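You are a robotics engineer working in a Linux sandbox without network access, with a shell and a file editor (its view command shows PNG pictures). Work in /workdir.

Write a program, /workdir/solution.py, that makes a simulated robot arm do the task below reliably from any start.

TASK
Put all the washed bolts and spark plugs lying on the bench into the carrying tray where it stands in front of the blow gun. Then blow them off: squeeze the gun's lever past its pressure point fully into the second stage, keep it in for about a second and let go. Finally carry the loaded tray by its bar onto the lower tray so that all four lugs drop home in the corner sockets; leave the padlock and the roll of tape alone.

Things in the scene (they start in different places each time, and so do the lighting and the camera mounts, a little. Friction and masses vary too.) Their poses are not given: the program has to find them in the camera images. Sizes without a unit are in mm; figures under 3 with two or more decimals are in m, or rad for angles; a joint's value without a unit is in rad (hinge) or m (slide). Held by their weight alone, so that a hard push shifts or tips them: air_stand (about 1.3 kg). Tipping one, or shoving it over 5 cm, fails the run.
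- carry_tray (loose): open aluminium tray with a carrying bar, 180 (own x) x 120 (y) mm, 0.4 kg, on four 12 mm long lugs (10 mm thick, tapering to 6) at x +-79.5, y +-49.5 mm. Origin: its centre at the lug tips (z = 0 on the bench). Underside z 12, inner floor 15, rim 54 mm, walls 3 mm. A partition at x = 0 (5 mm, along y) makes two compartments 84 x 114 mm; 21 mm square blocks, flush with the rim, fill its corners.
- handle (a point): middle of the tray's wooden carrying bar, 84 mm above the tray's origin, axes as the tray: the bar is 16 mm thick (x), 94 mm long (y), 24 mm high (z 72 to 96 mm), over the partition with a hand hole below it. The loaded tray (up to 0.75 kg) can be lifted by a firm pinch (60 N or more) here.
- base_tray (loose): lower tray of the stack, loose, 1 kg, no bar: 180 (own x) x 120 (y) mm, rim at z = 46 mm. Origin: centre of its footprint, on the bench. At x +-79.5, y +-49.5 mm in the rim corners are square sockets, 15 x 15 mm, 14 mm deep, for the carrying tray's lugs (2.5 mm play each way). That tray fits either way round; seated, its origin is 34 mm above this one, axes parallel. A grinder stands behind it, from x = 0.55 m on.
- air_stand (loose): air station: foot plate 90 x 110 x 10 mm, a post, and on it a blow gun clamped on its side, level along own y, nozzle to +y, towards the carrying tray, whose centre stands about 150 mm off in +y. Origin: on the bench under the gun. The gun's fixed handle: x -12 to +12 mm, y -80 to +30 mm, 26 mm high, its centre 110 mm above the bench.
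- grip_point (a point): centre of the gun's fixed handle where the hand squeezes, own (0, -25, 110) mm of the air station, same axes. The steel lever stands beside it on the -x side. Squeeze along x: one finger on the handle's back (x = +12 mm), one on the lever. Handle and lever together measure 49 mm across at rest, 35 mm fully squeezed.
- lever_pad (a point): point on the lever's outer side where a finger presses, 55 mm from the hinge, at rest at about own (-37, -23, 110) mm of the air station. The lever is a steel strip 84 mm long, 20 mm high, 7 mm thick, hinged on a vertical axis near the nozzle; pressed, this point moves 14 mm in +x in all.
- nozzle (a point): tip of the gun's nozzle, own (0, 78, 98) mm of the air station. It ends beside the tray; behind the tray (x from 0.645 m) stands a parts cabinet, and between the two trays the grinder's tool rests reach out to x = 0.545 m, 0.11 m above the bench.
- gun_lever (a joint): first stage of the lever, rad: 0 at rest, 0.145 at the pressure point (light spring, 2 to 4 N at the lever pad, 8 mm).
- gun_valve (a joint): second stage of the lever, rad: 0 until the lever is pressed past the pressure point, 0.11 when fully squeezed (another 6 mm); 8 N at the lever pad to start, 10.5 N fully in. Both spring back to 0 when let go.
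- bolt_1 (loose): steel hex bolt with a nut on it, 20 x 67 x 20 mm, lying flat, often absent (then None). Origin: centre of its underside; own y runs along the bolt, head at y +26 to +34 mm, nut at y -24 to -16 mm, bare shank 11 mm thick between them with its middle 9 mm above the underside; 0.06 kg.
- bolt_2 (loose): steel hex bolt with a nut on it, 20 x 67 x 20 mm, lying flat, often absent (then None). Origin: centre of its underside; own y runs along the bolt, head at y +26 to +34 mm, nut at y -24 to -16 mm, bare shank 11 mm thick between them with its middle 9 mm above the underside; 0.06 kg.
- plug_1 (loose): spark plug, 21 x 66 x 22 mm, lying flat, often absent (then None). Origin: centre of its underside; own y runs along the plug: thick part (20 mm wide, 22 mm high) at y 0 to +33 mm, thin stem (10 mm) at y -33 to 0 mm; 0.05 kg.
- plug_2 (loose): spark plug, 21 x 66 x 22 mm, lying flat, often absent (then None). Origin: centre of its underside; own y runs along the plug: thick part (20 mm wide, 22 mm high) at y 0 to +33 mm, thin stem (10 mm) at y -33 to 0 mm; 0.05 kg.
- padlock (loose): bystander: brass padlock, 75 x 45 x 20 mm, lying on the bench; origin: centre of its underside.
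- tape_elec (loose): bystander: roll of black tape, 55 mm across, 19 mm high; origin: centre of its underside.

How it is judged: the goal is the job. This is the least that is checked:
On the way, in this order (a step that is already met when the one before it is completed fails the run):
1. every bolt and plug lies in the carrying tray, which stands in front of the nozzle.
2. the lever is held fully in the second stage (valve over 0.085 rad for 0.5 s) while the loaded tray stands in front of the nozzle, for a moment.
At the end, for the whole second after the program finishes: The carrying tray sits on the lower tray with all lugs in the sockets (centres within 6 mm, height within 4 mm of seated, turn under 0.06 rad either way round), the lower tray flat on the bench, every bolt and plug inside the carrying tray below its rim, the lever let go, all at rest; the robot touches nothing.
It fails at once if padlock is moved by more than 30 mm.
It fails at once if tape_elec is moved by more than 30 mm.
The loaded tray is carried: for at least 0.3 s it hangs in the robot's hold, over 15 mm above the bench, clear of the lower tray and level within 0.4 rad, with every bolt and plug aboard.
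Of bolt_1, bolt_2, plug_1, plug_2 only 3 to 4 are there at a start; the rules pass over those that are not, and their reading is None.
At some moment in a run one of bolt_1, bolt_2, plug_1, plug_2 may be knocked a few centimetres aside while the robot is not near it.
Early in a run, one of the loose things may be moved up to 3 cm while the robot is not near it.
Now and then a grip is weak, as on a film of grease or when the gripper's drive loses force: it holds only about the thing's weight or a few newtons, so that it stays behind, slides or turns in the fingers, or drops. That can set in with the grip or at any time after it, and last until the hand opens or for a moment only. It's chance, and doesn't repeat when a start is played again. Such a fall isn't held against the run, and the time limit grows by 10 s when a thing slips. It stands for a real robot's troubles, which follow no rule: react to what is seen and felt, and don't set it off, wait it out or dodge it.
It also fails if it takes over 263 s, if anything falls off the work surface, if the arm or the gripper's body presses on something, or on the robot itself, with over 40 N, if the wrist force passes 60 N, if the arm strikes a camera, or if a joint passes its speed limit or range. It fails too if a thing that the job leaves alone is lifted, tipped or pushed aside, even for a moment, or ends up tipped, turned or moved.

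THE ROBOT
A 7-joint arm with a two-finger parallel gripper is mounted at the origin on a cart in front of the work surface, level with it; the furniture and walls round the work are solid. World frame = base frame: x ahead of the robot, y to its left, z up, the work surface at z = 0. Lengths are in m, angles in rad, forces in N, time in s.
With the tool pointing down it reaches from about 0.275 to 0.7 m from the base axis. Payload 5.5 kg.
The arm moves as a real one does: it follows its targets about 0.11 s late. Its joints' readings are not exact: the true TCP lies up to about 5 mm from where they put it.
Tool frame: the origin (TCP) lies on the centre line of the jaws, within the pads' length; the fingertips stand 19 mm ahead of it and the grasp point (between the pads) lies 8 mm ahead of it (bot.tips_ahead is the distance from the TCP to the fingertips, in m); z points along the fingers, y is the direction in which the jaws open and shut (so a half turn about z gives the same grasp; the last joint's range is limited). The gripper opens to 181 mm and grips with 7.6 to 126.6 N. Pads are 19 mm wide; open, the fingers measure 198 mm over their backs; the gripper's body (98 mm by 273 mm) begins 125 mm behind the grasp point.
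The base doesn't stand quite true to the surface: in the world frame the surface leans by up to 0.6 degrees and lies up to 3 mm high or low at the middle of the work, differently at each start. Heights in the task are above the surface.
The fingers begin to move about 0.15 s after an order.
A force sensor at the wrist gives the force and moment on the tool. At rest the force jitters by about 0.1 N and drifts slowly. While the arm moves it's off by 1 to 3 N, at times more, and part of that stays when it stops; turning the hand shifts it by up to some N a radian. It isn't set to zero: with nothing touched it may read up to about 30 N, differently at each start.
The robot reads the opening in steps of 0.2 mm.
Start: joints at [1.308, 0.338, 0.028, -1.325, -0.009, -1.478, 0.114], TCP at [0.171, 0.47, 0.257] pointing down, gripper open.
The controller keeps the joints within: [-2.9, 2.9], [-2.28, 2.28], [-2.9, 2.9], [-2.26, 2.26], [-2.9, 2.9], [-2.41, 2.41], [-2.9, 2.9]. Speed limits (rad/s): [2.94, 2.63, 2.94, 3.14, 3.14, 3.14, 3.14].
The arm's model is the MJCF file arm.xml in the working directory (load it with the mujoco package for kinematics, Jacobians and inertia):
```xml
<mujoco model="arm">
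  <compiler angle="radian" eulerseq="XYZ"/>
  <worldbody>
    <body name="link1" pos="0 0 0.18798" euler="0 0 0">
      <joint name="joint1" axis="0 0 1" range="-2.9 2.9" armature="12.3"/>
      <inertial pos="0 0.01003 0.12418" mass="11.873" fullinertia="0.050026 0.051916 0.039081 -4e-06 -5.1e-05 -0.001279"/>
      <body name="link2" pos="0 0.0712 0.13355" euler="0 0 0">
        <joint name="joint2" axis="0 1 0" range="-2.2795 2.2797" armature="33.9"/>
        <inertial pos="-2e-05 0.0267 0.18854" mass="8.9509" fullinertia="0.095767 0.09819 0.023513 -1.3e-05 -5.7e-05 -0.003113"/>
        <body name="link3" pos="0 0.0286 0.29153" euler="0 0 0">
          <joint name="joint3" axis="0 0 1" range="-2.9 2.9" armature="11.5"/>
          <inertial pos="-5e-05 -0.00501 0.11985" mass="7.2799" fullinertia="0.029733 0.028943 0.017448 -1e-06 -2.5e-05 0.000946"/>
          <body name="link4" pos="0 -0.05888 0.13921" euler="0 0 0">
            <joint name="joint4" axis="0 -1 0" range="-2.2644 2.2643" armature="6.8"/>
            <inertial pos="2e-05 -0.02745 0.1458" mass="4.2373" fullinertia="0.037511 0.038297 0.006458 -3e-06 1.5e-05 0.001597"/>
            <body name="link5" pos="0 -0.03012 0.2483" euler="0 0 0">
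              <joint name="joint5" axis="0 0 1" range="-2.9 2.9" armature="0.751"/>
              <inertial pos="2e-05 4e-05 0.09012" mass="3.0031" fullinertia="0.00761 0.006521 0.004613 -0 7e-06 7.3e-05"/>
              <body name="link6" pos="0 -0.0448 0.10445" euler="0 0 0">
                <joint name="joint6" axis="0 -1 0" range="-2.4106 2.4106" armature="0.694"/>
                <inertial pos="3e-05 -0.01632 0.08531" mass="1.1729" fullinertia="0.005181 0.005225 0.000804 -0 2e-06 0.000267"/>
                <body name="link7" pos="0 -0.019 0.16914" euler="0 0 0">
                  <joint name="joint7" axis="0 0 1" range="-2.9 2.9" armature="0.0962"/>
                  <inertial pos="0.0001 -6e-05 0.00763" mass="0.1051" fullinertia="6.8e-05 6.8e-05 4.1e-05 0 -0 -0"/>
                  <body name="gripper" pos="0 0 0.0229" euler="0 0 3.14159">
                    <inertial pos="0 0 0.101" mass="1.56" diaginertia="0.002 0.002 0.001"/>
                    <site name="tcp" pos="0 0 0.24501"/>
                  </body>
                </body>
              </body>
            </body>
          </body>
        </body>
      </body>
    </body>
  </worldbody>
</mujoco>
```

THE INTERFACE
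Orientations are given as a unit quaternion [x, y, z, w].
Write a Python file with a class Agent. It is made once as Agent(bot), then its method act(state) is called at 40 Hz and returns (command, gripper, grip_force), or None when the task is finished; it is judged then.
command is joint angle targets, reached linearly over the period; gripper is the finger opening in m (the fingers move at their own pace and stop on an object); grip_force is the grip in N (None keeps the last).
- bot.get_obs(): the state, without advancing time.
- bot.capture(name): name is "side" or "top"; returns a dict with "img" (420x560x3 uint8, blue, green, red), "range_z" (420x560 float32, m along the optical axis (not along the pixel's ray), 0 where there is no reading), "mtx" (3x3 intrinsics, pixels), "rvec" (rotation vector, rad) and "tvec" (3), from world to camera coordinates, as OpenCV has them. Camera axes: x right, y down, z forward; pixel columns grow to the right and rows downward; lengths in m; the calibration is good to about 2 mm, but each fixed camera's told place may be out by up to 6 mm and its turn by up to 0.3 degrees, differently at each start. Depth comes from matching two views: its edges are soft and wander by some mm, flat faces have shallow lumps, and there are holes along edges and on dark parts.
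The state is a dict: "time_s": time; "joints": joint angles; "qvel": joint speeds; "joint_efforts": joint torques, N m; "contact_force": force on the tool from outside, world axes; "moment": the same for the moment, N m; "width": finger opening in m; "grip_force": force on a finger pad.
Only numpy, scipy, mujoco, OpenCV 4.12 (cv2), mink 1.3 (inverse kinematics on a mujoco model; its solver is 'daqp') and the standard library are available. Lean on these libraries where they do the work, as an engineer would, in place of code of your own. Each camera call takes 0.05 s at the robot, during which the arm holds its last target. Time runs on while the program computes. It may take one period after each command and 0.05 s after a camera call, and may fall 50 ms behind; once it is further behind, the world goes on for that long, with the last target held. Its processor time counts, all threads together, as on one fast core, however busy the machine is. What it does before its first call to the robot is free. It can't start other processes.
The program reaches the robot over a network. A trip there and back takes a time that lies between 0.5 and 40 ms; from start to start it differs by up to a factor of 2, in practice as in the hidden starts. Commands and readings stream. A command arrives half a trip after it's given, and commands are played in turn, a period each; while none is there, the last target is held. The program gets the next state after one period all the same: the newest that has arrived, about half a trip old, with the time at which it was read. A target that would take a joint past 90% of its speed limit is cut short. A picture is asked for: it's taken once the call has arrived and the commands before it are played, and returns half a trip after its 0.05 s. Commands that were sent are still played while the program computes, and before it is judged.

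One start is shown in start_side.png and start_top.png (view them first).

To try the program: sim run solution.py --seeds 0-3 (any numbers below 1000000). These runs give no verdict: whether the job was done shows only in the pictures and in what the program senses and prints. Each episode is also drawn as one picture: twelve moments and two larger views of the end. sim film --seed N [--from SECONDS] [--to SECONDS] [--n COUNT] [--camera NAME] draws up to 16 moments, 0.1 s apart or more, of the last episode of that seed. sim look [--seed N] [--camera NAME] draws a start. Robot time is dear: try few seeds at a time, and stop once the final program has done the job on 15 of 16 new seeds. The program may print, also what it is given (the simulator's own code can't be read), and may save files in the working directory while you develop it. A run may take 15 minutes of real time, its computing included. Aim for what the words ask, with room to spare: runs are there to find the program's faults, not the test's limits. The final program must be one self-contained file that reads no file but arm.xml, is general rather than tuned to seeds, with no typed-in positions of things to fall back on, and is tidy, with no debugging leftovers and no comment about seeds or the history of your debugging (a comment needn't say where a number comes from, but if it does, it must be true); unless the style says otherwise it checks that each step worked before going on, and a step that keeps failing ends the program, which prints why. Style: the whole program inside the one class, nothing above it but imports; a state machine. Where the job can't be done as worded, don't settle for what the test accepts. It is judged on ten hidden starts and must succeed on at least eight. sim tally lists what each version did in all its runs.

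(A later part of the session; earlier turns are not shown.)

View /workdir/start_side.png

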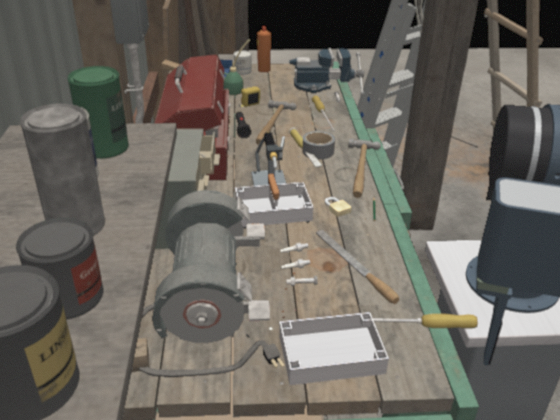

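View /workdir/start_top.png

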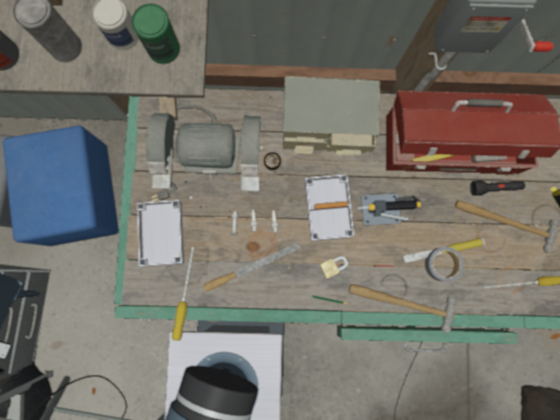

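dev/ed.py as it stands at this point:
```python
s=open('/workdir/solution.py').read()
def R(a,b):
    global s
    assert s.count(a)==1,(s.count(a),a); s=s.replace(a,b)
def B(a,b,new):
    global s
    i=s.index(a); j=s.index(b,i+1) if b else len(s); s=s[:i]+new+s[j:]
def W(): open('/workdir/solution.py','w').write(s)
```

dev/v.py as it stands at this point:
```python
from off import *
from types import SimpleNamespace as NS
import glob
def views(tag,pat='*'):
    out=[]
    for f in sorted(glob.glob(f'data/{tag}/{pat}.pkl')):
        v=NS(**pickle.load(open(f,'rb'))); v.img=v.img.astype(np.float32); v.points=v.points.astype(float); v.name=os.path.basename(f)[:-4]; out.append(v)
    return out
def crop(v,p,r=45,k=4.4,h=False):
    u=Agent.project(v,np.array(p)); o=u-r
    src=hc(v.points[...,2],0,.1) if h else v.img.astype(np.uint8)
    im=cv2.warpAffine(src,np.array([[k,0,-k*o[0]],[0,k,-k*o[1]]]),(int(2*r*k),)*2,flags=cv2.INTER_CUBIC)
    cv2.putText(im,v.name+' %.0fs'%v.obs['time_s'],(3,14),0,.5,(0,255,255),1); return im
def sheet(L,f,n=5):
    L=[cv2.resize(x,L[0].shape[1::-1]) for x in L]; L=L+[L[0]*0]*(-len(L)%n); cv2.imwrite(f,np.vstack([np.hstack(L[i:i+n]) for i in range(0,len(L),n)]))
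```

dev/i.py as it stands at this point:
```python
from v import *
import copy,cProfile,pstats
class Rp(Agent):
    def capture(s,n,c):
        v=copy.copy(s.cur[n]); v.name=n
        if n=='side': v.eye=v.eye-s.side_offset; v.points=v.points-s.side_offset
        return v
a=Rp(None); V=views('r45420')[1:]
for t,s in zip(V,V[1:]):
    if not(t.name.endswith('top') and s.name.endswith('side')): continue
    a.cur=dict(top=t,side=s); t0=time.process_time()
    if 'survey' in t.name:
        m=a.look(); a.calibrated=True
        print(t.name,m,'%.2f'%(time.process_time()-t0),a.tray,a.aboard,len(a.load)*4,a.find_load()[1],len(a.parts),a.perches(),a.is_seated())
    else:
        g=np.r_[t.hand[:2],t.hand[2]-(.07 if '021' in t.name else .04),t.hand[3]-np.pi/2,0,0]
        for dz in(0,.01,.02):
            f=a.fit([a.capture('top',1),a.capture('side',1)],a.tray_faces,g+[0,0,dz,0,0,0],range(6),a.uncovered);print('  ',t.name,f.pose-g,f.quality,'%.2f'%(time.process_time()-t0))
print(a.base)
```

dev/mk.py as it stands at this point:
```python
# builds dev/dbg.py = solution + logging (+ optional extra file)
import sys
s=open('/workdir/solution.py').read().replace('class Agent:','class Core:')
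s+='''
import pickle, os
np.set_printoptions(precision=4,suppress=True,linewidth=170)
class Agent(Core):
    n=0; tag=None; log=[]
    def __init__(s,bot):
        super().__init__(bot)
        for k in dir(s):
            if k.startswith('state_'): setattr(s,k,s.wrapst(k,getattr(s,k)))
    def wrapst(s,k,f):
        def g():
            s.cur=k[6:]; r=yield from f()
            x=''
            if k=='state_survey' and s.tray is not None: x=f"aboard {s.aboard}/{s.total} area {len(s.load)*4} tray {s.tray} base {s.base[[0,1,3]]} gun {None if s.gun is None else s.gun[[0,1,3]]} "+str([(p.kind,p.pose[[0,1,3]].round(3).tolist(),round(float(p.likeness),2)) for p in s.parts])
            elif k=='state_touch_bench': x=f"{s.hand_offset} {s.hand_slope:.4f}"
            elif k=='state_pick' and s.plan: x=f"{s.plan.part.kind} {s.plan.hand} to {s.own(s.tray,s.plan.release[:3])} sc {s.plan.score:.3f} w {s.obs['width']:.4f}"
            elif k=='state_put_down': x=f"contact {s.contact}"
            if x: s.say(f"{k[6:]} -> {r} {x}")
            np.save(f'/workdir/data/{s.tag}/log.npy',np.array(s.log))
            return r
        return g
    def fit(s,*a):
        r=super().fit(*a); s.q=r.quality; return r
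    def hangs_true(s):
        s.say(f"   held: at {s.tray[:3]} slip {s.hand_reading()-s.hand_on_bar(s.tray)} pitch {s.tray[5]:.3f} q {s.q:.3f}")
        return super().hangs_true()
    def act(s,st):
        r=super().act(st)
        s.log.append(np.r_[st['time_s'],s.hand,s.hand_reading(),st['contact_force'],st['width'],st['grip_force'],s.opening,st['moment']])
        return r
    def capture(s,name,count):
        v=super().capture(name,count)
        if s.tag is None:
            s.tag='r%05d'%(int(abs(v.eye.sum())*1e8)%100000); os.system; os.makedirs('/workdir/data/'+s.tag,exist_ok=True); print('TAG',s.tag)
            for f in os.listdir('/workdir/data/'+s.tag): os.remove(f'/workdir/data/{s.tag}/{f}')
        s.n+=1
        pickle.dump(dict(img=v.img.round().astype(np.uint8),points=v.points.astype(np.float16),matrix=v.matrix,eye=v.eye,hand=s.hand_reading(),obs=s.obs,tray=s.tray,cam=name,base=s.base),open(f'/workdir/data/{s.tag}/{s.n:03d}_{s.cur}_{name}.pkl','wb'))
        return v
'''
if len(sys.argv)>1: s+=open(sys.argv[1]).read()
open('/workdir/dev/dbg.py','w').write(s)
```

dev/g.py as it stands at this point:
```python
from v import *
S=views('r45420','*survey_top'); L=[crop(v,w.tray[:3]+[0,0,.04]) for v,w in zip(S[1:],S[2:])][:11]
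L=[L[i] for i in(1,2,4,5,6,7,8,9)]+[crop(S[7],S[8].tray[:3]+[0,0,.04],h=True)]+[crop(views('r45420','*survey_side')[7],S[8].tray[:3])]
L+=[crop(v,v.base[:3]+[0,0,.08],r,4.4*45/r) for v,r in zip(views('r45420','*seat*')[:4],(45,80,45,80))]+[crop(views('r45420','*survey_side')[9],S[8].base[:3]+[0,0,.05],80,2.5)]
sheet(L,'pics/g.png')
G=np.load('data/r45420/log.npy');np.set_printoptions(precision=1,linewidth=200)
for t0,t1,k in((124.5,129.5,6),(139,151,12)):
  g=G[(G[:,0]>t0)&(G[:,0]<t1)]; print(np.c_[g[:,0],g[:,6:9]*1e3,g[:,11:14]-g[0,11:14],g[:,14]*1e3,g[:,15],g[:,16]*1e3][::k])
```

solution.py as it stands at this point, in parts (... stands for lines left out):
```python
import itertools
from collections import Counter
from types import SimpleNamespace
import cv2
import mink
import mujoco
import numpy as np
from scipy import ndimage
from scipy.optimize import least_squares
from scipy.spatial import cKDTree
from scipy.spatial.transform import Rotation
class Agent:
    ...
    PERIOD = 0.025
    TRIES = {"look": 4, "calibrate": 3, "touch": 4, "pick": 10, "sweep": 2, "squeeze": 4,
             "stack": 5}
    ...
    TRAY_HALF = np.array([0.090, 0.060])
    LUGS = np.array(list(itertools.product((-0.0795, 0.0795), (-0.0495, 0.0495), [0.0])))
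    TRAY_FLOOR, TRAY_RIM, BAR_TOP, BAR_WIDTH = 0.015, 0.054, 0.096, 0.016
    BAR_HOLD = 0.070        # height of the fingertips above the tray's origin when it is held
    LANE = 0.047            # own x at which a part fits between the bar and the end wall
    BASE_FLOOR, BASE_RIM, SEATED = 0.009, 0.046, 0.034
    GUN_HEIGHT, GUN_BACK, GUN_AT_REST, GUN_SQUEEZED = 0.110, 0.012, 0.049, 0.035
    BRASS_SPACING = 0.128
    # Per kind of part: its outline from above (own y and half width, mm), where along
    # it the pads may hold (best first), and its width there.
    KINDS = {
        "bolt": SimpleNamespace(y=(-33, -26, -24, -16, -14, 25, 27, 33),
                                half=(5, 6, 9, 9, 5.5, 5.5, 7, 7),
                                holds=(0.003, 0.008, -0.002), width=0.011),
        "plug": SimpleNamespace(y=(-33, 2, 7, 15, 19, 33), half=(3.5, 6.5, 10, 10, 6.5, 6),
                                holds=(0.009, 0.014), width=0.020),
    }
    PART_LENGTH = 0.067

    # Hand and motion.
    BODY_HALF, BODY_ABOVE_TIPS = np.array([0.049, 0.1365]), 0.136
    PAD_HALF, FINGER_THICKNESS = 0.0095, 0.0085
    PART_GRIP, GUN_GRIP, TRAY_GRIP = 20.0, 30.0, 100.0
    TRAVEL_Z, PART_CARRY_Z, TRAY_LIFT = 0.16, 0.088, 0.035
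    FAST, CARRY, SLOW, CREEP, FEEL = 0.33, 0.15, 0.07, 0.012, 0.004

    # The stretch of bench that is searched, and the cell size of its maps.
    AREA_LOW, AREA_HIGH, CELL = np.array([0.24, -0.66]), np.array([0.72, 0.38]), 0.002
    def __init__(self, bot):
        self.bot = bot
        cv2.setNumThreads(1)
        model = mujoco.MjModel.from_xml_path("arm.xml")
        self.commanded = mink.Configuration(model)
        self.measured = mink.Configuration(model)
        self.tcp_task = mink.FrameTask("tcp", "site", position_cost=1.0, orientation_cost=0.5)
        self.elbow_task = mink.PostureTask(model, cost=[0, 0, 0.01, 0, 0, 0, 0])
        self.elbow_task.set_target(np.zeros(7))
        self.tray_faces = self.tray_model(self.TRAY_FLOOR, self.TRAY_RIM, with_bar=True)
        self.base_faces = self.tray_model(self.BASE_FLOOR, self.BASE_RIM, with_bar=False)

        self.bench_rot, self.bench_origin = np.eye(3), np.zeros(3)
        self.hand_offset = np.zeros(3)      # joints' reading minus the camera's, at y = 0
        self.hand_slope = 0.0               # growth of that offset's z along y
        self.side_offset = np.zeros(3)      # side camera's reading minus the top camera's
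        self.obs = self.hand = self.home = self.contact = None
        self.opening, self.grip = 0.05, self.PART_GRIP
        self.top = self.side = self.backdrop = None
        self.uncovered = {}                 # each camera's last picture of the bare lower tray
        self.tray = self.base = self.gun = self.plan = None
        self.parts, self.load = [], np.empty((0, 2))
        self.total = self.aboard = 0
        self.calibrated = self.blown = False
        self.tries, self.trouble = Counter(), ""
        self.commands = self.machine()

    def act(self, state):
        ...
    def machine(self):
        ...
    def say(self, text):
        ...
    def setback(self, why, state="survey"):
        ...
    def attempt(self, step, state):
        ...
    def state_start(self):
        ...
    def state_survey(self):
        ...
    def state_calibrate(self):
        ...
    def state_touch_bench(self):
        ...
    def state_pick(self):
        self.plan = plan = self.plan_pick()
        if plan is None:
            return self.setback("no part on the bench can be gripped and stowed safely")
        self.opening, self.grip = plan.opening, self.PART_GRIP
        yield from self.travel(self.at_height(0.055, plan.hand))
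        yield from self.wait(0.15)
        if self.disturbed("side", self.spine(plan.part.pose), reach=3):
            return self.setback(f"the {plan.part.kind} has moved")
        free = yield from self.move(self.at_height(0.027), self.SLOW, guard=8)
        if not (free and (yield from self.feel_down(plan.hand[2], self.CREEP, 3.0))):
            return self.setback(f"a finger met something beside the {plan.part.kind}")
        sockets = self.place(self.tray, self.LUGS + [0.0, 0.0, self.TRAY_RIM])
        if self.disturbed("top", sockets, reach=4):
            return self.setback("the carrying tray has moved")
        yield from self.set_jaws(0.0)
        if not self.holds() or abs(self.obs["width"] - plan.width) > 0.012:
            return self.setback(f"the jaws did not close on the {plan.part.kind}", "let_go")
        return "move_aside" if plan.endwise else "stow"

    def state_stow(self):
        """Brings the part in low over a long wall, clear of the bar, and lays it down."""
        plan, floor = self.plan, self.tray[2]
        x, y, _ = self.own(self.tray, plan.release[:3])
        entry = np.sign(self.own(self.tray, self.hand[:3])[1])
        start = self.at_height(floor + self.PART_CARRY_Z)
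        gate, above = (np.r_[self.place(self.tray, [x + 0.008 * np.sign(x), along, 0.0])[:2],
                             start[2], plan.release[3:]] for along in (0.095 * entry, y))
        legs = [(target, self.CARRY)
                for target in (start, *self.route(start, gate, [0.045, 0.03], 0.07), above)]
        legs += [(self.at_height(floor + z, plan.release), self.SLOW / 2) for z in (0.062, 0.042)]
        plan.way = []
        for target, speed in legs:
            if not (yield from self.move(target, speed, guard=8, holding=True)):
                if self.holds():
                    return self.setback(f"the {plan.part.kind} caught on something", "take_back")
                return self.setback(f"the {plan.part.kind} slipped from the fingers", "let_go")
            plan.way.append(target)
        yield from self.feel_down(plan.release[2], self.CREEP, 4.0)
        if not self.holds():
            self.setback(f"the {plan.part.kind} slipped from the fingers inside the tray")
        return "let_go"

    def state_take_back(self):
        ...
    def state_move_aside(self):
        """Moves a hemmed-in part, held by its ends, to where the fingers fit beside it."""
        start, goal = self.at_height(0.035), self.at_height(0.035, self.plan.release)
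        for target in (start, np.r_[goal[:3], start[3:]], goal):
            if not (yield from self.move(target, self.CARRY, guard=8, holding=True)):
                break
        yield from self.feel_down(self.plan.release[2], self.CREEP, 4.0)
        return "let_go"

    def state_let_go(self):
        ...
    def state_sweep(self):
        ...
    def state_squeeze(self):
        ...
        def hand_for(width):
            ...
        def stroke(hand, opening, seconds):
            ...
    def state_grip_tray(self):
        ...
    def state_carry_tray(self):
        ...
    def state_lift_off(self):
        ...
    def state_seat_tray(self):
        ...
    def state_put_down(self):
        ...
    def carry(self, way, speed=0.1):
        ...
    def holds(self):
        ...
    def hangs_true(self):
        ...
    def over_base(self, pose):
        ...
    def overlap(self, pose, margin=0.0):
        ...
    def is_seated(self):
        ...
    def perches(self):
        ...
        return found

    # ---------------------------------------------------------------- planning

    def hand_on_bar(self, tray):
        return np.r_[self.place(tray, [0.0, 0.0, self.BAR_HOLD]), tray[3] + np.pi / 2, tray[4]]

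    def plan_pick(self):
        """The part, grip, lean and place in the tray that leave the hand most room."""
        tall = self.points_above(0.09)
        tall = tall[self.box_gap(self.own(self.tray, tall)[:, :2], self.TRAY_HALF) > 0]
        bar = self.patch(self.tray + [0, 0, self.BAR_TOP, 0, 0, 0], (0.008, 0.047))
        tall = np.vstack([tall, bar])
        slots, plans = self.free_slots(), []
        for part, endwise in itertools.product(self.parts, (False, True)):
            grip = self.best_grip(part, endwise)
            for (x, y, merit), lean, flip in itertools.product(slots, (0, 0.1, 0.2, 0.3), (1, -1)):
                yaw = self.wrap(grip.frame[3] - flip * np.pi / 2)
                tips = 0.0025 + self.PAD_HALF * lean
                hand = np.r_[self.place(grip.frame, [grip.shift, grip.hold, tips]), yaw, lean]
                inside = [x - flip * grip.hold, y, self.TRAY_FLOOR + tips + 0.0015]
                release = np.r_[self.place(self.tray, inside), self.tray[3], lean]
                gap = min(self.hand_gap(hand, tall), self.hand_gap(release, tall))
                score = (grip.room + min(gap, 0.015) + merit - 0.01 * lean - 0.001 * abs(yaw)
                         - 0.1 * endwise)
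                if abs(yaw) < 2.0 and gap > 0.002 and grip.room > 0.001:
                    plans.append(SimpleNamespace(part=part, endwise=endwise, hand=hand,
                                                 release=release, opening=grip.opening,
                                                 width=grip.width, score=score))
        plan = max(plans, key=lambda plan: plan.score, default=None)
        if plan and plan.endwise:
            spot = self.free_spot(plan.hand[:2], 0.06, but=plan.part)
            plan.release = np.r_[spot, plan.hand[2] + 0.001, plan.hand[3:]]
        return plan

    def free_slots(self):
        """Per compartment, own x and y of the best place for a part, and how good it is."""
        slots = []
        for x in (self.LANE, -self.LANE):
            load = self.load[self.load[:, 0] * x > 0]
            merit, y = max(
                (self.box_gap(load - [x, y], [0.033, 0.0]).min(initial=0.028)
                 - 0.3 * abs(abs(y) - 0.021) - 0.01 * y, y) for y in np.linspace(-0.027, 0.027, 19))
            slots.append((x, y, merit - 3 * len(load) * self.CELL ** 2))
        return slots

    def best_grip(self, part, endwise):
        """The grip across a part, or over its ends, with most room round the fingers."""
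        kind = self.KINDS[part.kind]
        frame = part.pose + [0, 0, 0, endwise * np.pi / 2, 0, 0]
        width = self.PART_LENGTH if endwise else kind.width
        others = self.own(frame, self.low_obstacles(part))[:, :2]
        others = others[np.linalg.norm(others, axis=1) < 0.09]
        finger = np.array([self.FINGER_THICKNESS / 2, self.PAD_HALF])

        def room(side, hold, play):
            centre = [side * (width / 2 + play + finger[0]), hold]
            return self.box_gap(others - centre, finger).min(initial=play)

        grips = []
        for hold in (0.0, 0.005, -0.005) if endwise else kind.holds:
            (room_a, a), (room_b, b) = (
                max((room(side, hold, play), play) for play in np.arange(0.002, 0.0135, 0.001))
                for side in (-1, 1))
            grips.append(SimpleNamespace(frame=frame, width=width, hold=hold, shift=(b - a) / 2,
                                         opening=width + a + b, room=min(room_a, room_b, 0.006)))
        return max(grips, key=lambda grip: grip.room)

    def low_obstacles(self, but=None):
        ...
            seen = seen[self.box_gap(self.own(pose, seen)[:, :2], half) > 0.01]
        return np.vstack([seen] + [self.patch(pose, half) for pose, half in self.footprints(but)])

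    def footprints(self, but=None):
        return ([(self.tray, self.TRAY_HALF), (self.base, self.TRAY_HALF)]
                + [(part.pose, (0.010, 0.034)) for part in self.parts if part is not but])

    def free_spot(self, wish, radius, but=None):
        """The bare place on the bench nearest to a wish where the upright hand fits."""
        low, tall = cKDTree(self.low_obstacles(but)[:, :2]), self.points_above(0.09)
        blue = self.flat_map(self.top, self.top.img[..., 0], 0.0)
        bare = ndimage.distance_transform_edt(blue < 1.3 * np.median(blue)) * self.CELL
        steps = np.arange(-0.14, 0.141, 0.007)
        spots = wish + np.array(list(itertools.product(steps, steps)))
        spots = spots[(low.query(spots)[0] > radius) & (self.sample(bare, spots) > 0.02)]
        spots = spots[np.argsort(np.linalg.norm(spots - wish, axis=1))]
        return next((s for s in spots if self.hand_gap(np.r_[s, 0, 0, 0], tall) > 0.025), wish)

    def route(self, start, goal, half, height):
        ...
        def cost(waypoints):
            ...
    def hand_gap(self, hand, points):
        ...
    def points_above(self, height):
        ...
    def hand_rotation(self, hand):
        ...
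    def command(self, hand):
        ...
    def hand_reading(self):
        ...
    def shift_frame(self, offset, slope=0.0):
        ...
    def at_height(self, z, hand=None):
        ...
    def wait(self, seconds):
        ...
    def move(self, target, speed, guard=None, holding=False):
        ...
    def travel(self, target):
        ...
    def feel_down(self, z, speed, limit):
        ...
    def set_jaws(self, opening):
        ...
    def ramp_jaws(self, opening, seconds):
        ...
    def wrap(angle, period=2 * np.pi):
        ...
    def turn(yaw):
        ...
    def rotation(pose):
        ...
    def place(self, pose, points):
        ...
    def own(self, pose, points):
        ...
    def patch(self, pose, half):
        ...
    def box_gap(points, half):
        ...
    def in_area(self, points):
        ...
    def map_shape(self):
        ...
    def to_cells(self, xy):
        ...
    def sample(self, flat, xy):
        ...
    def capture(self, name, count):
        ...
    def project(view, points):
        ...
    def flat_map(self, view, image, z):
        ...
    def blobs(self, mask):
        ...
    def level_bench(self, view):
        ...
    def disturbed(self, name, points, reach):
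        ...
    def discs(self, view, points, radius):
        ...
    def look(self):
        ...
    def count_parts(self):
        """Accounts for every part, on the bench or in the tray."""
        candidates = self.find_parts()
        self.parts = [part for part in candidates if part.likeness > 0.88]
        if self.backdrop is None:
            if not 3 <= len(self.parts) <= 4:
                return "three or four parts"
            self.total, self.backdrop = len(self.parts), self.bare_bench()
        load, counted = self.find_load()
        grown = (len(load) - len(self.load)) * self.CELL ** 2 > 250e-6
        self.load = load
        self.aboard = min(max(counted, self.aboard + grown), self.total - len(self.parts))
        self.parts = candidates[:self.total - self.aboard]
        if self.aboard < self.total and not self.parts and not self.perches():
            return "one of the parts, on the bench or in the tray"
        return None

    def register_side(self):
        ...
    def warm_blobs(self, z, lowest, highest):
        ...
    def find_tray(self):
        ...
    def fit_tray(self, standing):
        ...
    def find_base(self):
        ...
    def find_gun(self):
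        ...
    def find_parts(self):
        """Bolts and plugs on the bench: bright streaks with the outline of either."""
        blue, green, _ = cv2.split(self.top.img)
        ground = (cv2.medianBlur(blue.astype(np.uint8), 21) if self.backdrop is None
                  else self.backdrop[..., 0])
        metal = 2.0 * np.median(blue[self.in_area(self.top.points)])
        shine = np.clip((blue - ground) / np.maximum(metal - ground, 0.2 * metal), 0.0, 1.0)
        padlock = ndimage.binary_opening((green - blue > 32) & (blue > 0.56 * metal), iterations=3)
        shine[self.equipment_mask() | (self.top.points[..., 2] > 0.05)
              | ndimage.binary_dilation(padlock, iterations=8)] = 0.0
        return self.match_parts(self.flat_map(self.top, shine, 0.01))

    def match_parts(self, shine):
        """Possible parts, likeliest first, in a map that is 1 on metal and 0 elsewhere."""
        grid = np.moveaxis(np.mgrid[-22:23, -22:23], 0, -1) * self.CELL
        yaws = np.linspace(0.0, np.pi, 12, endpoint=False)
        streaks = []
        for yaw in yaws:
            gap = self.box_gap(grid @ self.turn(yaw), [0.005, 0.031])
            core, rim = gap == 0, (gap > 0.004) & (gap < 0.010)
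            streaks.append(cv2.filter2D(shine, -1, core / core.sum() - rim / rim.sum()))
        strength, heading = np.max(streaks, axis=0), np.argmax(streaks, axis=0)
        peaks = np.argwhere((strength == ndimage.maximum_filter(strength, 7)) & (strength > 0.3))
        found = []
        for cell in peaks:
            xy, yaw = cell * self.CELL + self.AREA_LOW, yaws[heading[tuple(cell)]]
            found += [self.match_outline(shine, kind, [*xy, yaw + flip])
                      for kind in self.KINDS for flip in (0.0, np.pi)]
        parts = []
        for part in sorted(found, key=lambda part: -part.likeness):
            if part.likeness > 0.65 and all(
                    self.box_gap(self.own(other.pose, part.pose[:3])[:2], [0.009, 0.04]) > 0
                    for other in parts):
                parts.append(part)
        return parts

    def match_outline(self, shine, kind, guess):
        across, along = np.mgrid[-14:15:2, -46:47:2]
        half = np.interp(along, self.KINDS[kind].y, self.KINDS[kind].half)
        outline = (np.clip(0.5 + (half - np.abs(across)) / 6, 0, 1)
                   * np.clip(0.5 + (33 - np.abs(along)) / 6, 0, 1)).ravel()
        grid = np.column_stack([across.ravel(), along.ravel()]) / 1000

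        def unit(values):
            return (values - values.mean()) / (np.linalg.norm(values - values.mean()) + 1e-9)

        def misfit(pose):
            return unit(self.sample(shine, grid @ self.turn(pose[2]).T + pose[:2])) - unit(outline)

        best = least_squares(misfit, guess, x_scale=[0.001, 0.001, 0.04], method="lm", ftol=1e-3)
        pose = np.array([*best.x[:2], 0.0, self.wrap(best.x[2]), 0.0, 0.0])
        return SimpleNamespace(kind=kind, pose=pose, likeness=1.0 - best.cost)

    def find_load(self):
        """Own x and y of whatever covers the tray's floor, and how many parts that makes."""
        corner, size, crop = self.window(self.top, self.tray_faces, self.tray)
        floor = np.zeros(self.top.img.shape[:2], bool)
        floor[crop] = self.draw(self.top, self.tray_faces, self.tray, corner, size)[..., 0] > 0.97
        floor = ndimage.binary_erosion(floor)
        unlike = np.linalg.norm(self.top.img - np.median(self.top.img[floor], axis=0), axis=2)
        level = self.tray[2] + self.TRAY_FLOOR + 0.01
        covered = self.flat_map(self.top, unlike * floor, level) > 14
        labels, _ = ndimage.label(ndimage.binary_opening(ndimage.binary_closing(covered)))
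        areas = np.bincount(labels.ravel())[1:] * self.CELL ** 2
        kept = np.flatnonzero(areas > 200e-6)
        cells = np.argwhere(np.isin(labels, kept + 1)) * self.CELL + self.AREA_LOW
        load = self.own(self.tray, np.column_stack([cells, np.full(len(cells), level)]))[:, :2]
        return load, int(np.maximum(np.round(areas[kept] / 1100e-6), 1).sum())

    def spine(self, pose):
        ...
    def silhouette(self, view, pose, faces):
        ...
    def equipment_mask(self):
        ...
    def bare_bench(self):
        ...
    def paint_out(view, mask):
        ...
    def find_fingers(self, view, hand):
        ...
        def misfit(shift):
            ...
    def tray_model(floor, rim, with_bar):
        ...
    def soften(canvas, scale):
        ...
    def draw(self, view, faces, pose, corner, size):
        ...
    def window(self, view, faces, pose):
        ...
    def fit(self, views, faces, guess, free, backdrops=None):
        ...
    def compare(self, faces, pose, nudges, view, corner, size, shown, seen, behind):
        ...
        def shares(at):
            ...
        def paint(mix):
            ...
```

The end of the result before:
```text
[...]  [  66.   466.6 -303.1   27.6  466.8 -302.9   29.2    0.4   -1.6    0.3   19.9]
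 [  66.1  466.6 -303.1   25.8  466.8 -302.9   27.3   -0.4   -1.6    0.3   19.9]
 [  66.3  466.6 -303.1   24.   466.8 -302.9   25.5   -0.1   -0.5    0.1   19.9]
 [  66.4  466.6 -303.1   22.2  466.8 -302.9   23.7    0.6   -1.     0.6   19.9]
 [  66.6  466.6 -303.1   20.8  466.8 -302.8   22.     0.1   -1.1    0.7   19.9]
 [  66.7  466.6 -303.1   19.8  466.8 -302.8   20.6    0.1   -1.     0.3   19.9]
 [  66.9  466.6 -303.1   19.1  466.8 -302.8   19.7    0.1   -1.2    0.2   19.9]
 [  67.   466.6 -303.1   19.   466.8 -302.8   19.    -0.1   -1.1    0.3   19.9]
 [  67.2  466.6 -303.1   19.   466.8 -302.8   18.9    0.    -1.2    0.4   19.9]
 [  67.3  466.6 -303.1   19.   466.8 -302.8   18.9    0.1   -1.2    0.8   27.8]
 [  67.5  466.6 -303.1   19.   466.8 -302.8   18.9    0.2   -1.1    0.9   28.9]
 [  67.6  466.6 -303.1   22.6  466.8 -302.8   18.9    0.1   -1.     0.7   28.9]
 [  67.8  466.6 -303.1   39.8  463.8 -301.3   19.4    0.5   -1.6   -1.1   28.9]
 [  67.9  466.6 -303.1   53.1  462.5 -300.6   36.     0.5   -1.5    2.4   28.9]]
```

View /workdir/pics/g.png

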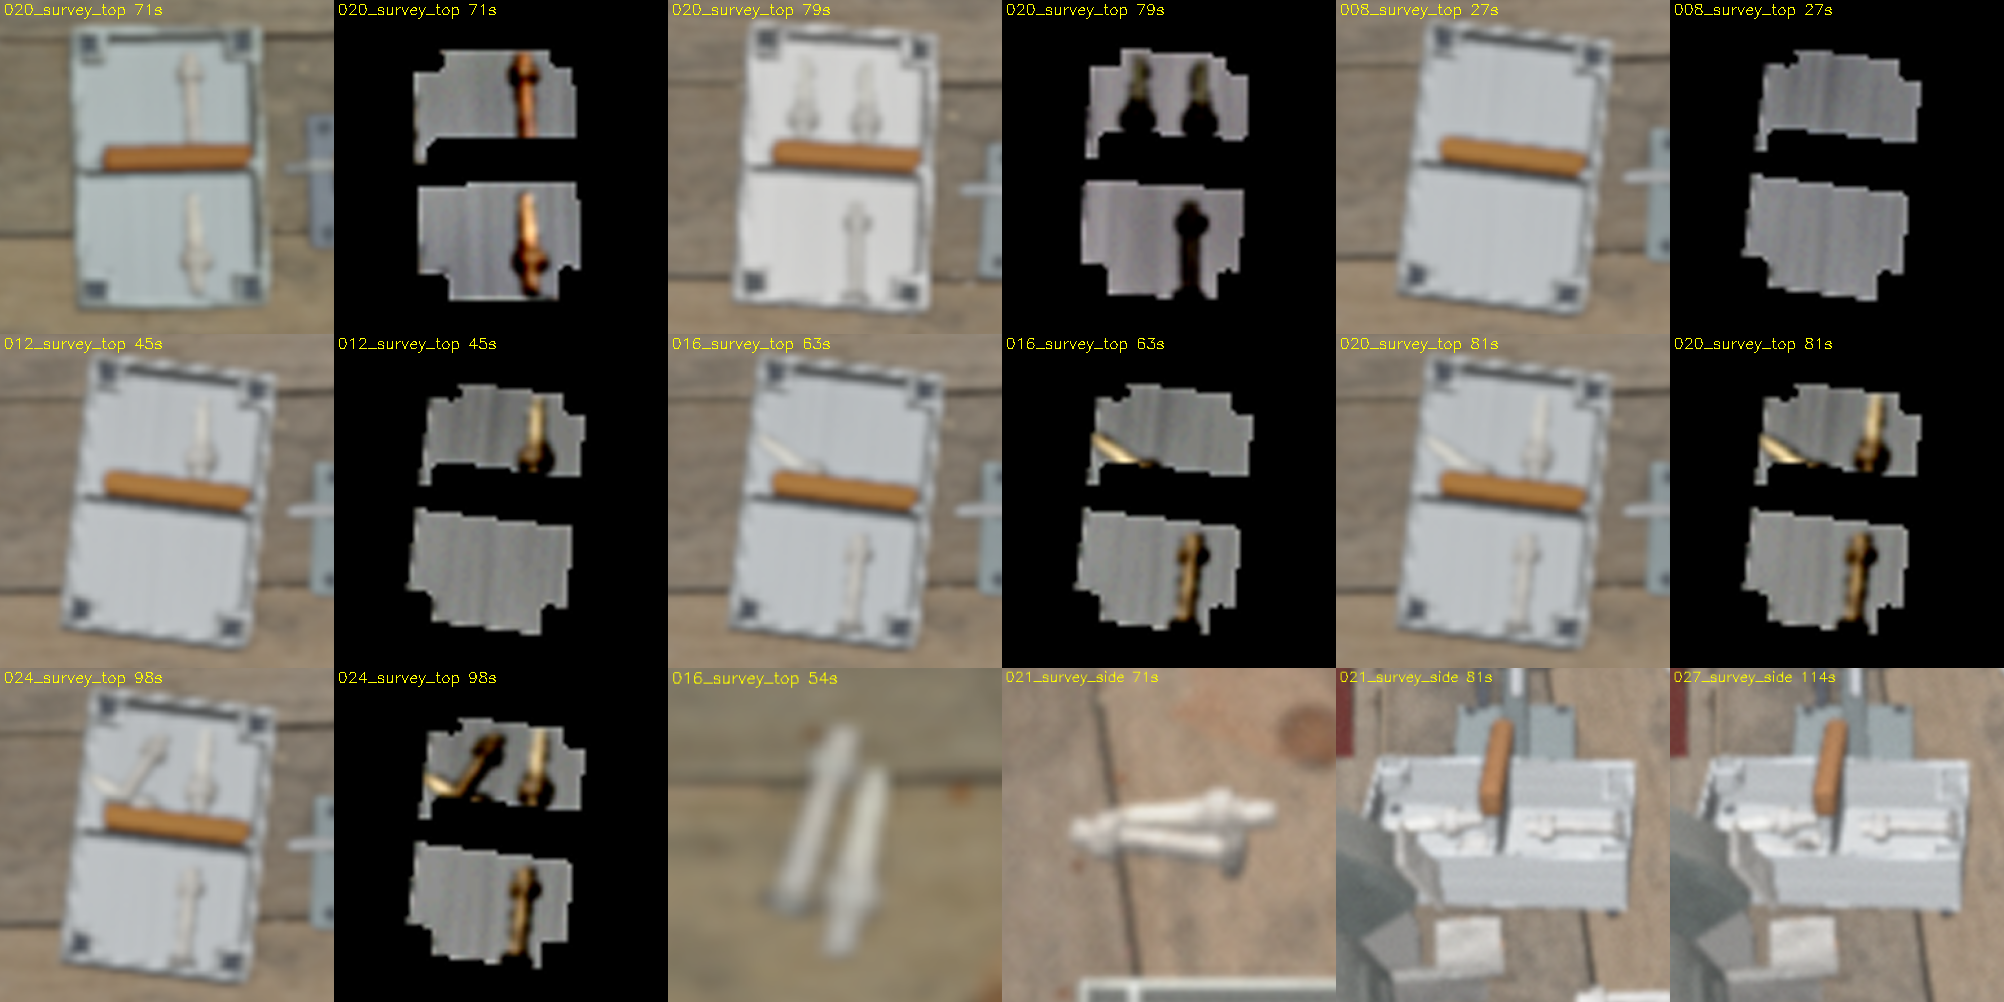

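```bash
cd /workdir/dev; cat > p3.py <<'E'
from ed import *
B('    # Per kind of part','\n    # Hand and motion','''    # Per kind of part: its bright outline from above (own y and half width, mm), its
    # solid pieces (middle and half length along own y, half width), and where along it
    # the pads hold it for carrying, best first.
    KINDS = {
        "bolt": SimpleNamespace(
            y=(-33, -26, -24, -16, -14, 25, 27, 33), half=(5, 6, 9, 9, 5.5, 5.5, 7, 7),
            pieces=((0.0, 0.0335, 0.0055), (0.030, 0.004, 0.010), (-0.020, 0.004, 0.010)),
            holds=(0.003, 0.008, -0.002)),
        "plug": SimpleNamespace(
            y=(-33, 2, 7, 15, 19, 33), half=(3.5, 6.5, 10, 10, 6.5, 6),
            pieces=((0.0165, 0.0165, 0.010), (-0.0165, 0.0165, 0.005)),
            holds=(0.008, 0.012)),
    }
''')
R("self.calibrated = self.blown = False","self.calibrated = self.laid = self.blown = False")
R('''            return self.setback("no part on the bench can be gripped and stowed safely")''',
  '''            return self.setback("no part on the bench can be gripped safely")''')
R('"move_aside" if plan.endwise else "stow"','"move_aside" if plan.aside else "stow"')
R('''        yield from self.feel_down(plan.release[2], self.CREEP, 4.0)
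        if not''','''        self.laid = True
        yield from self.feel_down(plan.release[2], self.CREEP, 4.0)
        if not''')
B('        """Moves a hemmed-in','            if not (yield from self.move(target, self.CARRY, guard=8','''        """Moves a hemmed-in part, held wherever it could be reached, into the open."""
        for target in (self.at_height(0.032), self.at_height(0.032, self.plan.release)):
''')
R('''    def plan_pick(self):''','''    def hand_by_base(self, along):
        """Where the hand holds the tray clear above the lower one, shifted along its y."""
        return self.hand_on_bar(
            np.r_[self.place(self.base, [0.0, along, self.BASE_RIM + 0.018]), self.base[3:]])

    def plan_pick(self):''')
B('        """The part, grip, lean','    def free_slots','''        """The roomiest way to stow some part or, failing that, to move one into the open."""
        tall = self.points_above(0.09)
        tall = tall[self.box_gap(self.own(self.tray, tall)[:, :2], self.TRAY_HALF) > 0]
        bar = self.patch(self.tray + [0, 0, self.BAR_TOP, 0, 0, 0], (self.BAR_WIDTH / 2, 0.047))
        tall = np.vstack([tall, bar])
        return self.plan_stow(tall) or self.plan_aside(tall)

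    def plan_stow(self, tall):
        slots, plans = self.free_slots(), []
        for part in self.parts:
            grip = max((self.grip_at(part, 0.0, hold) for hold in self.KINDS[part.kind].holds),
                       key=lambda grip: grip.room)
            headroom = self.box_gap(self.own(part.pose, tall)[:, :2], [0.010, 0.034]).min()
            if grip.room < 0.003 or headroom < 0.004:
                continue
            for (hand, flip, gap), (x, y, merit) in itertools.product(
                    self.approaches(grip, (0.0, 0.1, 0.2, 0.3), tall), slots):
                inside = [x - flip * grip.hold, y, self.TRAY_FLOOR + hand[2] + 0.0015]
                release = np.r_[self.place(self.tray, inside), self.tray[3], hand[4]]
                gap = min(gap, self.hand_gap(release, tall))
                score = (grip.room + gap + merit - 0.01 * hand[4] - 0.001 * abs(hand[3])
                         - 0.5 * max(abs(inside[0]) - self.LANE - 0.003, 0.0))
                if gap > 0.002:
                    plans.append(SimpleNamespace(**vars(grip), hand=hand, release=release,
                                                 score=score, aside=False))
        return max(plans, key=lambda plan: plan.score, default=None)

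    def plan_aside(self, tall):
        ways = ([(0.0, hold) for hold in np.linspace(-0.032, 0.032, 9)]
                + [(np.pi / 2, hold) for hold in (0.0, -0.006, 0.006)])
        grips = [self.grip_at(part, *way) for part in self.parts for way in ways]
        plans = [SimpleNamespace(**vars(grip), hand=hand, aside=True,
                                 score=4 * grip.room + gap - 0.01 * hand[4] - 0.002 * abs(hand[3])
                                 - 0.05 * (abs(grip.hold) + grip.width))
                 for grip in grips if grip.room > 0.001
                 for hand, _, gap in self.approaches(grip, (0.0, 0.15, 0.3, 0.45), tall)]
        plan = max(plans, key=lambda plan: plan.score, default=None)
        if plan:
            spot = self.free_spot(plan.part.pose[:2], 0.06, but=plan.part)
            plan.release = plan.hand + np.r_[spot - plan.part.pose[:2], 0.001, 0.0, 0.0]
        return plan

    def approaches(self, grip, leans, tall):
        """Hand poses for a grip that keep clear of tall things, which way round, and by how much."""
        for lean, flip in itertools.product(leans, (1, -1)):
            tips = self.place(grip.frame, [grip.shift, grip.hold, 0.0025 + self.PAD_HALF * lean])
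            hand = np.r_[tips, self.wrap(grip.frame[3] - flip * np.pi / 2), lean]
            gap = min(self.hand_gap(hand + [0, 0, up, 0, 0], tall) for up in (0.0, 0.04, 0.085))
            if abs(hand[3]) < 2.0 and gap > 0.002:
                yield hand, flip, min(gap, 0.015)

''')
R("abs(abs(y) - 0.021) - 0.01 * y, y) for y in np.linspace(-0.027, 0.027, 19))","abs(abs(y) - 0.020) - 0.01 * y, y) for y in np.linspace(-0.026, 0.026, 27))")
B('    def best_grip','    def free_spot','''    def grip_at(self, part, twist, hold):
        """A grip across a part (twist 0) or over its ends, opened for most room at each finger."""
        frame = part.pose + [0, 0, 0, twist, 0, 0]
        solid = self.own(frame, self.solid(part))
        width = np.ptp(solid[np.abs(solid[:, 1] - hold) < self.PAD_HALF + 0.002, 0])
        others = self.own(frame, self.low_obstacles(part))[:, :2]
        others = others[np.linalg.norm(others, axis=1) < 0.09]
        finger = np.array([self.FINGER_THICKNESS / 2, self.PAD_HALF])

        def room(side, play):
            centre = [side * (width / 2 + play + finger[0]), hold]
            return self.box_gap(others - centre, finger).min(initial=play)

        (room_a, a), (room_b, b) = (
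            max((room(side, play), play) for play in np.arange(0.002, 0.0135, 0.001))
            for side in (-1, 1))
        return SimpleNamespace(part=part, frame=frame, width=width, hold=hold, shift=(b - a) / 2,
                               opening=width + a + b, room=min(room_a, room_b, 0.006))

    def solid(self, part):
        """Points that cover a part's footprint."""
        return np.vstack([
            self.patch(np.r_[self.place(part.pose, [0.0, y, 0.0]), part.pose[3:]], (wide, long))
            for y, long, wide in self.KINDS[part.kind].pieces])

    def low_obstacles(self, but=None):
        """Points on everything that a finger near the bench could meet."""
        seen, trays = self.points_above(0.022), (self.tray, self.base)
        for pose, half in ([(tray, self.TRAY_HALF) for tray in trays]
                           + [(part.pose, (0.010, 0.034)) for part in self.parts]):
            seen = seen[self.box_gap(self.own(pose, seen)[:, :2], half) > 0.01]
        return np.vstack([seen] + [self.patch(tray, self.TRAY_HALF) for tray in trays]
                         + [self.solid(part) for part in self.parts if part is not but])

''')
R('''        self.load = load
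        self.aboard = min(max(counted, self.aboard + grown), self.total - len(self.parts))
''','''        self.aboard = min(max(counted, self.aboard + (grown or self.laid)),
                          self.total - sum(part.likeness > 0.78 for part in candidates))
        self.load, self.laid = load, False
''')
R('''        kept = np.flatnonzero(areas > 200e-6)
''','''        kept = np.flatnonzero(areas > 80e-6)
''')
R("int(np.maximum(np.round(areas[kept] / 1100e-6), 1).sum())","int(np.sum(areas > 300e-6))")
R("self.CELL ** 2 > 250e-6","self.CELL ** 2 > 150e-6")
# ignore hidden pixels when matching outlines
B('        shine[self.equipment_mask()','        grid = np.moveaxis(np.mgrid[-22','''        hidden = self.equipment_mask() | (self.top.points[..., 2] > 0.05)
        shine[hidden | ndimage.binary_dilation(padlock, iterations=8)] = 0.0
        return self.match_parts(*(self.flat_map(self.top, layer, 0.01) for layer in (shine, ~hidden)))

    def match_parts(self, shine, visible):
        """Possible parts, likeliest first, in a map that is 1 on metal and 0 elsewhere."""
''')
R("self.match_outline(shine, kind,","self.match_outline(shine, visible, kind,")
R("def match_outline(self, shine, kind","def match_outline(self, shine, visible, kind")
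R('''            return unit(self.sample(shine, grid @ self.turn(pose[2]).T + pose[:2])) - unit(outline)
''','''            xy = grid @ self.turn(pose[2]).T + pose[:2]
            expected = outline * np.maximum(self.sample(visible, xy), 0.3)
            return unit(self.sample(shine, xy)) - unit(expected)
''')
R("(strength > 0.3)","(strength > 0.25)")
W()
s=open('mk.py').read()
s=s.replace("st['moment']])","st['moment'],st['joints'],r[0] if r else st['joints']])")
open('mk.py','w').write(s)
E
python p3.py; cd ..; export OMP_NUM_THREADS=1 OPENBLAS_NUM_THREADS=1
cat > dev/i.py <<'E'
from v import *
import copy,re
src=open('solution.py').read()
print('undefined:',{n for n in re.findall(r'self\.(\w+)',src) if not hasattr(Agent(None),n)})
class Rp(Agent):
    def capture(s,n,c):
        v=copy.copy(s.cur[n]); v.name=n; return v
for tag in sys.argv[1:]:
  a=Rp(None); a.calibrated=True; V=views(tag)[1:]
  for t,s in zip(V,V[1:]):
    if not(t.name.endswith('survey_top') and s.name.endswith('side')): continue
    a.cur=dict(top=t,side=s); t0=time.process_time()
    m=a.look(); p=a.plan_pick() if a.parts else None
    print(t.name,m,'%.2f'%(time.process_time()-t0),a.tray,a.aboard,len(a.load)*4,a.find_load()[1],[round(float(p.likeness),2) for p in a.find_parts()],a.perches(),a.is_seated(), p and (p.aside,p.part.kind,p.hand,round(p.hold,3),round(p.room,4),round(p.opening,3),p.release))
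    if p and p.aside: break
E
python dev/i.py r45420 r30159; python dev/mk.py;  sim run dev/dbg.py --seeds 1 | cut -c1-330
```

```text
undefined: set()
002_survey_top None 0.64 [ 0.5219 -0.2804  0.      0.0307  0.      0.    ] -1 0 0 [0.97, 0.97, 0.95, 0.95] [] False (False, 'bolt', array([0.4787, 0.0547, 0.0025, 0.0549, 0.    ]), 0.003, 0.006, np.float64(0.037), array([ 0.5665, -0.2991,  0.019 ,  0.0307,  0.    ]))
008_survey_top None 0.44 [ 0.5219 -0.2804  0.      0.0306  0.      0.    ] 0 0 0 [0.97, 0.97, 0.96, 0.95] [] False (False, 'bolt', array([0.4787, 0.0547, 0.0025, 0.0576, 0.    ]), 0.003, 0.006, np.float64(0.037), array([ 0.5665, -0.2991,  0.019 ,  0.0306,  0.    ]))
012_survey_top None 0.43 [ 0.5219 -0.2804  0.      0.0306  0.      0.    ] 0 0 0 [0.97, 0.97, 0.96, 0.95] [] False (False, 'bolt', array([0.4684, 0.0519, 0.0025, 0.0605, 0.    ]), 0.003, 0.006, np.float64(0.037), array([ 0.5665, -0.2991,  0.019 ,  0.0306,  0.    ]))
016_survey_top None 0.37 [ 0.5219 -0.2804  0.      0.0305  0.      0.    ] 1 800 1 [0.97, 0.85, 0.82] [] False (False, 'plug', array([ 0.4448, -0.1235,  0.0025, -0.1402,  0.    ]), 0.008, 0.006, np.float64(0.046), array([ 0.4675, -0.3021,  0.019 ,  0.0305,  0.    ]))
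020_survey_top None 0.47 [ 0.5177 -0.2799  0.      0.0021  0.      0.    ] 2 1620 2 [0.85, 0.82] [] False (True, 'plug', array([ 0.4503, -0.0144,  0.0068,  1.2939,  0.45  ]), 0.006, 0.006, np.float64(0.092), array([ 0.4433, -0.0634,  0.0078,  1.2939,  0.45  ]))
002_survey_top None 0.52 [ 0.5407 -0.2984  0.     -0.1534  0.      0.    ] -1 0 0 [0.97, 0.96, 0.96, 0.95] [] False (False, 'plug', array([0.4741, 0.0521, 0.0025, 0.0325, 0.    ]), 0.008, 0.006, np.float64(0.046), array([ 0.5762, -0.3241,  0.019 , -0.1534,  0.    ]))
008_survey_top None 0.41 [ 0.5407 -0.2984  0.     -0.1535  0.      0.    ] 0 0 0 [0.97, 0.96, 0.96, 0.95] [] False (False, 'plug', array([0.4744, 0.0521, 0.0025, 0.0321, 0.    ]), 0.008, 0.006, np.float64(0.046), array([ 0.5762, -0.3241,  0.019 , -0.1535,  0.    ]))
012_survey_top None 0.36 [ 0.5407 -0.2984  0.     -0.1529  0.      0.    ] 1 556 1 [0.97, 0.96, 0.95] [] False (False, 'bolt', array([ 0.4662, -0.012 ,  0.0025,  0.0563,  0.    ]), 0.003, 0.006, np.float64(0.037), array([ 0.4882, -0.3106,  0.019 , -0.1529,  0.    ]))
016_survey_top None 0.32 [ 0.5404 -0.2983  0.     -0.1527  0.      0.    ] 2 952 1 [0.97, 0.96] [] False (False, 'plug', array([ 0.4894, -0.0713,  0.0025,  0.0864,  0.    ]), 0.008, 0.006, np.float64(0.046), array([ 0.5759, -0.324 ,  0.019 , -0.1527,  0.    ]))
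020_survey_top None 0.29 [ 0.5404 -0.2984  0.     -0.1527  0.      0.    ] 3 1576 2 [0.97] [] False (False, 'bolt', array([ 0.4676, -0.1304,  0.0025, -0.1337,  0.    ]), 0.003, 0.006, np.float64(0.037), array([ 0.494 , -0.271 ,  0.019 , -0.1527,  0.    ]))
024_survey_top None 0.27 [ 0.5405 -0.2984  0.     -0.1538  0.      0.    ] 4 2376 3 [] [] False None
026_survey_top None 0.27 [ 0.5405 -0.2983  0.     -0.1539  0.      0.    ] 4 2376 3 [] [] False None
seed 1: ran (79.53 s, 5.73 s of it while the program computed)
  peaks (forces smoothed over 0.04 s; joint_speed as a share of its limit): {'wrist_N': 17.73, 'joint_speed': 0.63}
  printed:
    TAG r45420
    [  2.2 s] survey -> calibrate aboard -2/4 area 0 tray [ 0.5219 -0.2804  0.      0.0307  0.      0.    ] base [ 0.4205  0.1849 -0.0937] gun [ 0.507  -0.4477  0.0146] [('plug', [0.453, -0.125, 1.43], 0.97), ('plug', [0.477, -0.071, 1.45], 0.97), ('bolt', [0.482, 0.055, 1.618], 0.95), ('bolt', [0.469, -0.005, 1.717], 0.95), ('b
    [ 23.0 s] touch_bench -> survey [ 0.0062 -0.0057 -0.0024] -0.0047
    [ 25.9 s] survey -> pick aboard 0/4 area 0 tray [ 0.5219 -0.2804  0.      0.0306  0.      0.    ] base [ 0.4205  0.1849 -0.0937] gun [ 0.507  -0.4477  0.0146] [('plug', [0.477, -0.071, 1.45], 0.97), ('plug', [0.453, -0.125, 1.425], 0.97), ('bolt', [0.469, -0.005, 1.718], 0.96), ('bolt', [0.482, 0.055, 1.633], 0.96)]
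    [ 32.0 s] pick -> stow bolt [0.4788 0.0548 0.0025 0.062  0.    ] to [ 0.044 -0.02   0.019] sc 0.049 w 0.0103
    [ 32.5 s] the bolt slipped from the fingers
    [ 36.3 s] survey -> pick aboard 0/4 area 0 tray [ 0.5219 -0.2804  0.      0.0306  0.      0.    ] base [ 0.4205  0.1849 -0.0937] gun [ 0.507  -0.4477  0.0146] [('plug', [0.477, -0.071, 1.454], 0.97), ('plug', [0.453, -0.125, 1.428], 0.97), ('bolt', [0.476, 0.052, 1.628], 0.96), ('bolt', [0.469, -0.005, 1.721], 0.96)]
    [ 42.5 s] pick -> stow bolt [0.473  0.0521 0.0025 0.0576 0.    ] to [ 0.044 -0.02   0.019] sc 0.049 w 0.0103
    [ 54.8 s] survey -> pick aboard 1/4 area 780 tray [ 0.5219 -0.2804  0.      0.0306  0.      0.    ] base [ 0.4205  0.1849 -0.0937] gun [ 0.507  -0.4477  0.0146] [('plug', [0.453, -0.125, 1.43], 0.97), ('plug', [0.452, -0.01, 1.322], 0.87), ('bolt', [0.467, 0.007, 1.251], 0.86)]
    [ 61.3 s] pick -> stow plug [ 0.4447 -0.1235  0.0025 -0.141   0.    ] to [-0.055 -0.02   0.019] sc 0.047 w 0.0199
    [ 72.0 s] survey -> pick aboard 2/4 area 1620 tray [ 0.5189 -0.28    0.      0.0109  0.      0.    ] base [ 0.4205  0.1849 -0.0937] gun [ 0.507  -0.4476  0.014 ] [('plug', [0.452, -0.01, 1.325], 0.87), ('bolt', [0.467, 0.007, 1.253], 0.86)]
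    [ 72.0 s] no part on the bench can be gripped safely
    [ 72.9 s] survey -> pick aboard 2/4 area 1624 tray [ 0.5189 -0.28    0.      0.0108  0.      0.    ] base [ 0.4205  0.1849 -0.0937] gun [ 0.507  -0.4477  0.0146] [('plug', [0.452, -0.01, 1.323], 0.87), ('bolt', [0.467, 0.007, 1.26], 0.86)]
    [ 72.9 s] no part on the bench can be gripped safely
    [ 73.7 s] survey -> pick aboard 2/4 area 1624 tray [ 0.5189 -0.28    0.      0.0108  0.      0.    ] base [ 0.4205  0.1849 -0.0936] gun [ 0.507  -0.4477  0.0146] [('plug', [0.452, -0.01, 1.32], 0.87), ('bolt', [0.467, 0.007, 1.249], 0.86)]
    [ 73.7 s] no part on the bench can be gripped safely
    [ 74.5 s] survey -> pick aboard 2/4 area 1612 tray [ 0.5189 -0.28    0.      0.0108  0.      0.    ] base [ 0.4205  0.1849 -0.0938] gun [ 0.507  -0.4478  0.014 ] [('plug', [0.452, -0.01, 1.326], 0.87), ('bolt', [0.467, 0.007, 1.251], 0.86)]
    [ 74.5 s] no part on the bench can be gripped safely
    [ 75.4 s] survey -> pick aboard 2/4 area 1624 tray [ 0.5189 -0.28    0.      0.0107  0.      0.    ] base [ 0.4205  0.1849 -0.0936] gun [ 0.507  -0.4477  0.0146] [('plug', [0.452, -0.01, 1.327], 0.87), ('bolt', [0.467, 0.007, 1.26], 0.86)]
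    [ 75.4 s] no part on the bench can be gripped safely
    [ 76.2 s] survey -> pick aboard 2/4 area 1620 tray [ 0.5189 -0.28    0.      0.0108  0.      0.    ] base [ 0.4205  0.1849 -0.0936] gun [ 0.507  -0.4477  0.0146] [('plug', [0.452, -0.01, 1.322], 0.87), ('bolt', [0.467, 0.007, 1.258], 0.86)]
    [ 76.2 s] no part on the bench can be gripped safely
    [ 77.0 s] survey -> pick aboard 2/4 area 1612 tray [ 0.5189 -0.28    0.      0.0108  0.      0.    ] base [ 0.4205  0.1849 -0.0937] gun [ 0.507  -0.4477  0.0146] [('plug', [0.452, -0.01, 1.328], 0.87), ('bolt', [0.467, 0.007, 1.254], 0.86)]
    [ 77.0 s] no part on the bench can be gripped safely
    [ 77.9 s] survey -> failed aboard 2/4 area 1612 tray [ 0.5189 -0.28    0.      0.0109  0.      0.    ] base [ 0.4205  0.1849 -0.0937] gun [ 0.507  -0.4477  0.0146] [('plug', [0.452, -0.01, 1.324], 0.87), ('bolt', [0.467, 0.007, 1.261], 0.86)]
    [ 77.9 s] giving up: 'pick' keeps failing (no part on the bench can be gripped safely)
seed 1 drawn, picture: /workdir/pics/film_21_1.png
1 run
```

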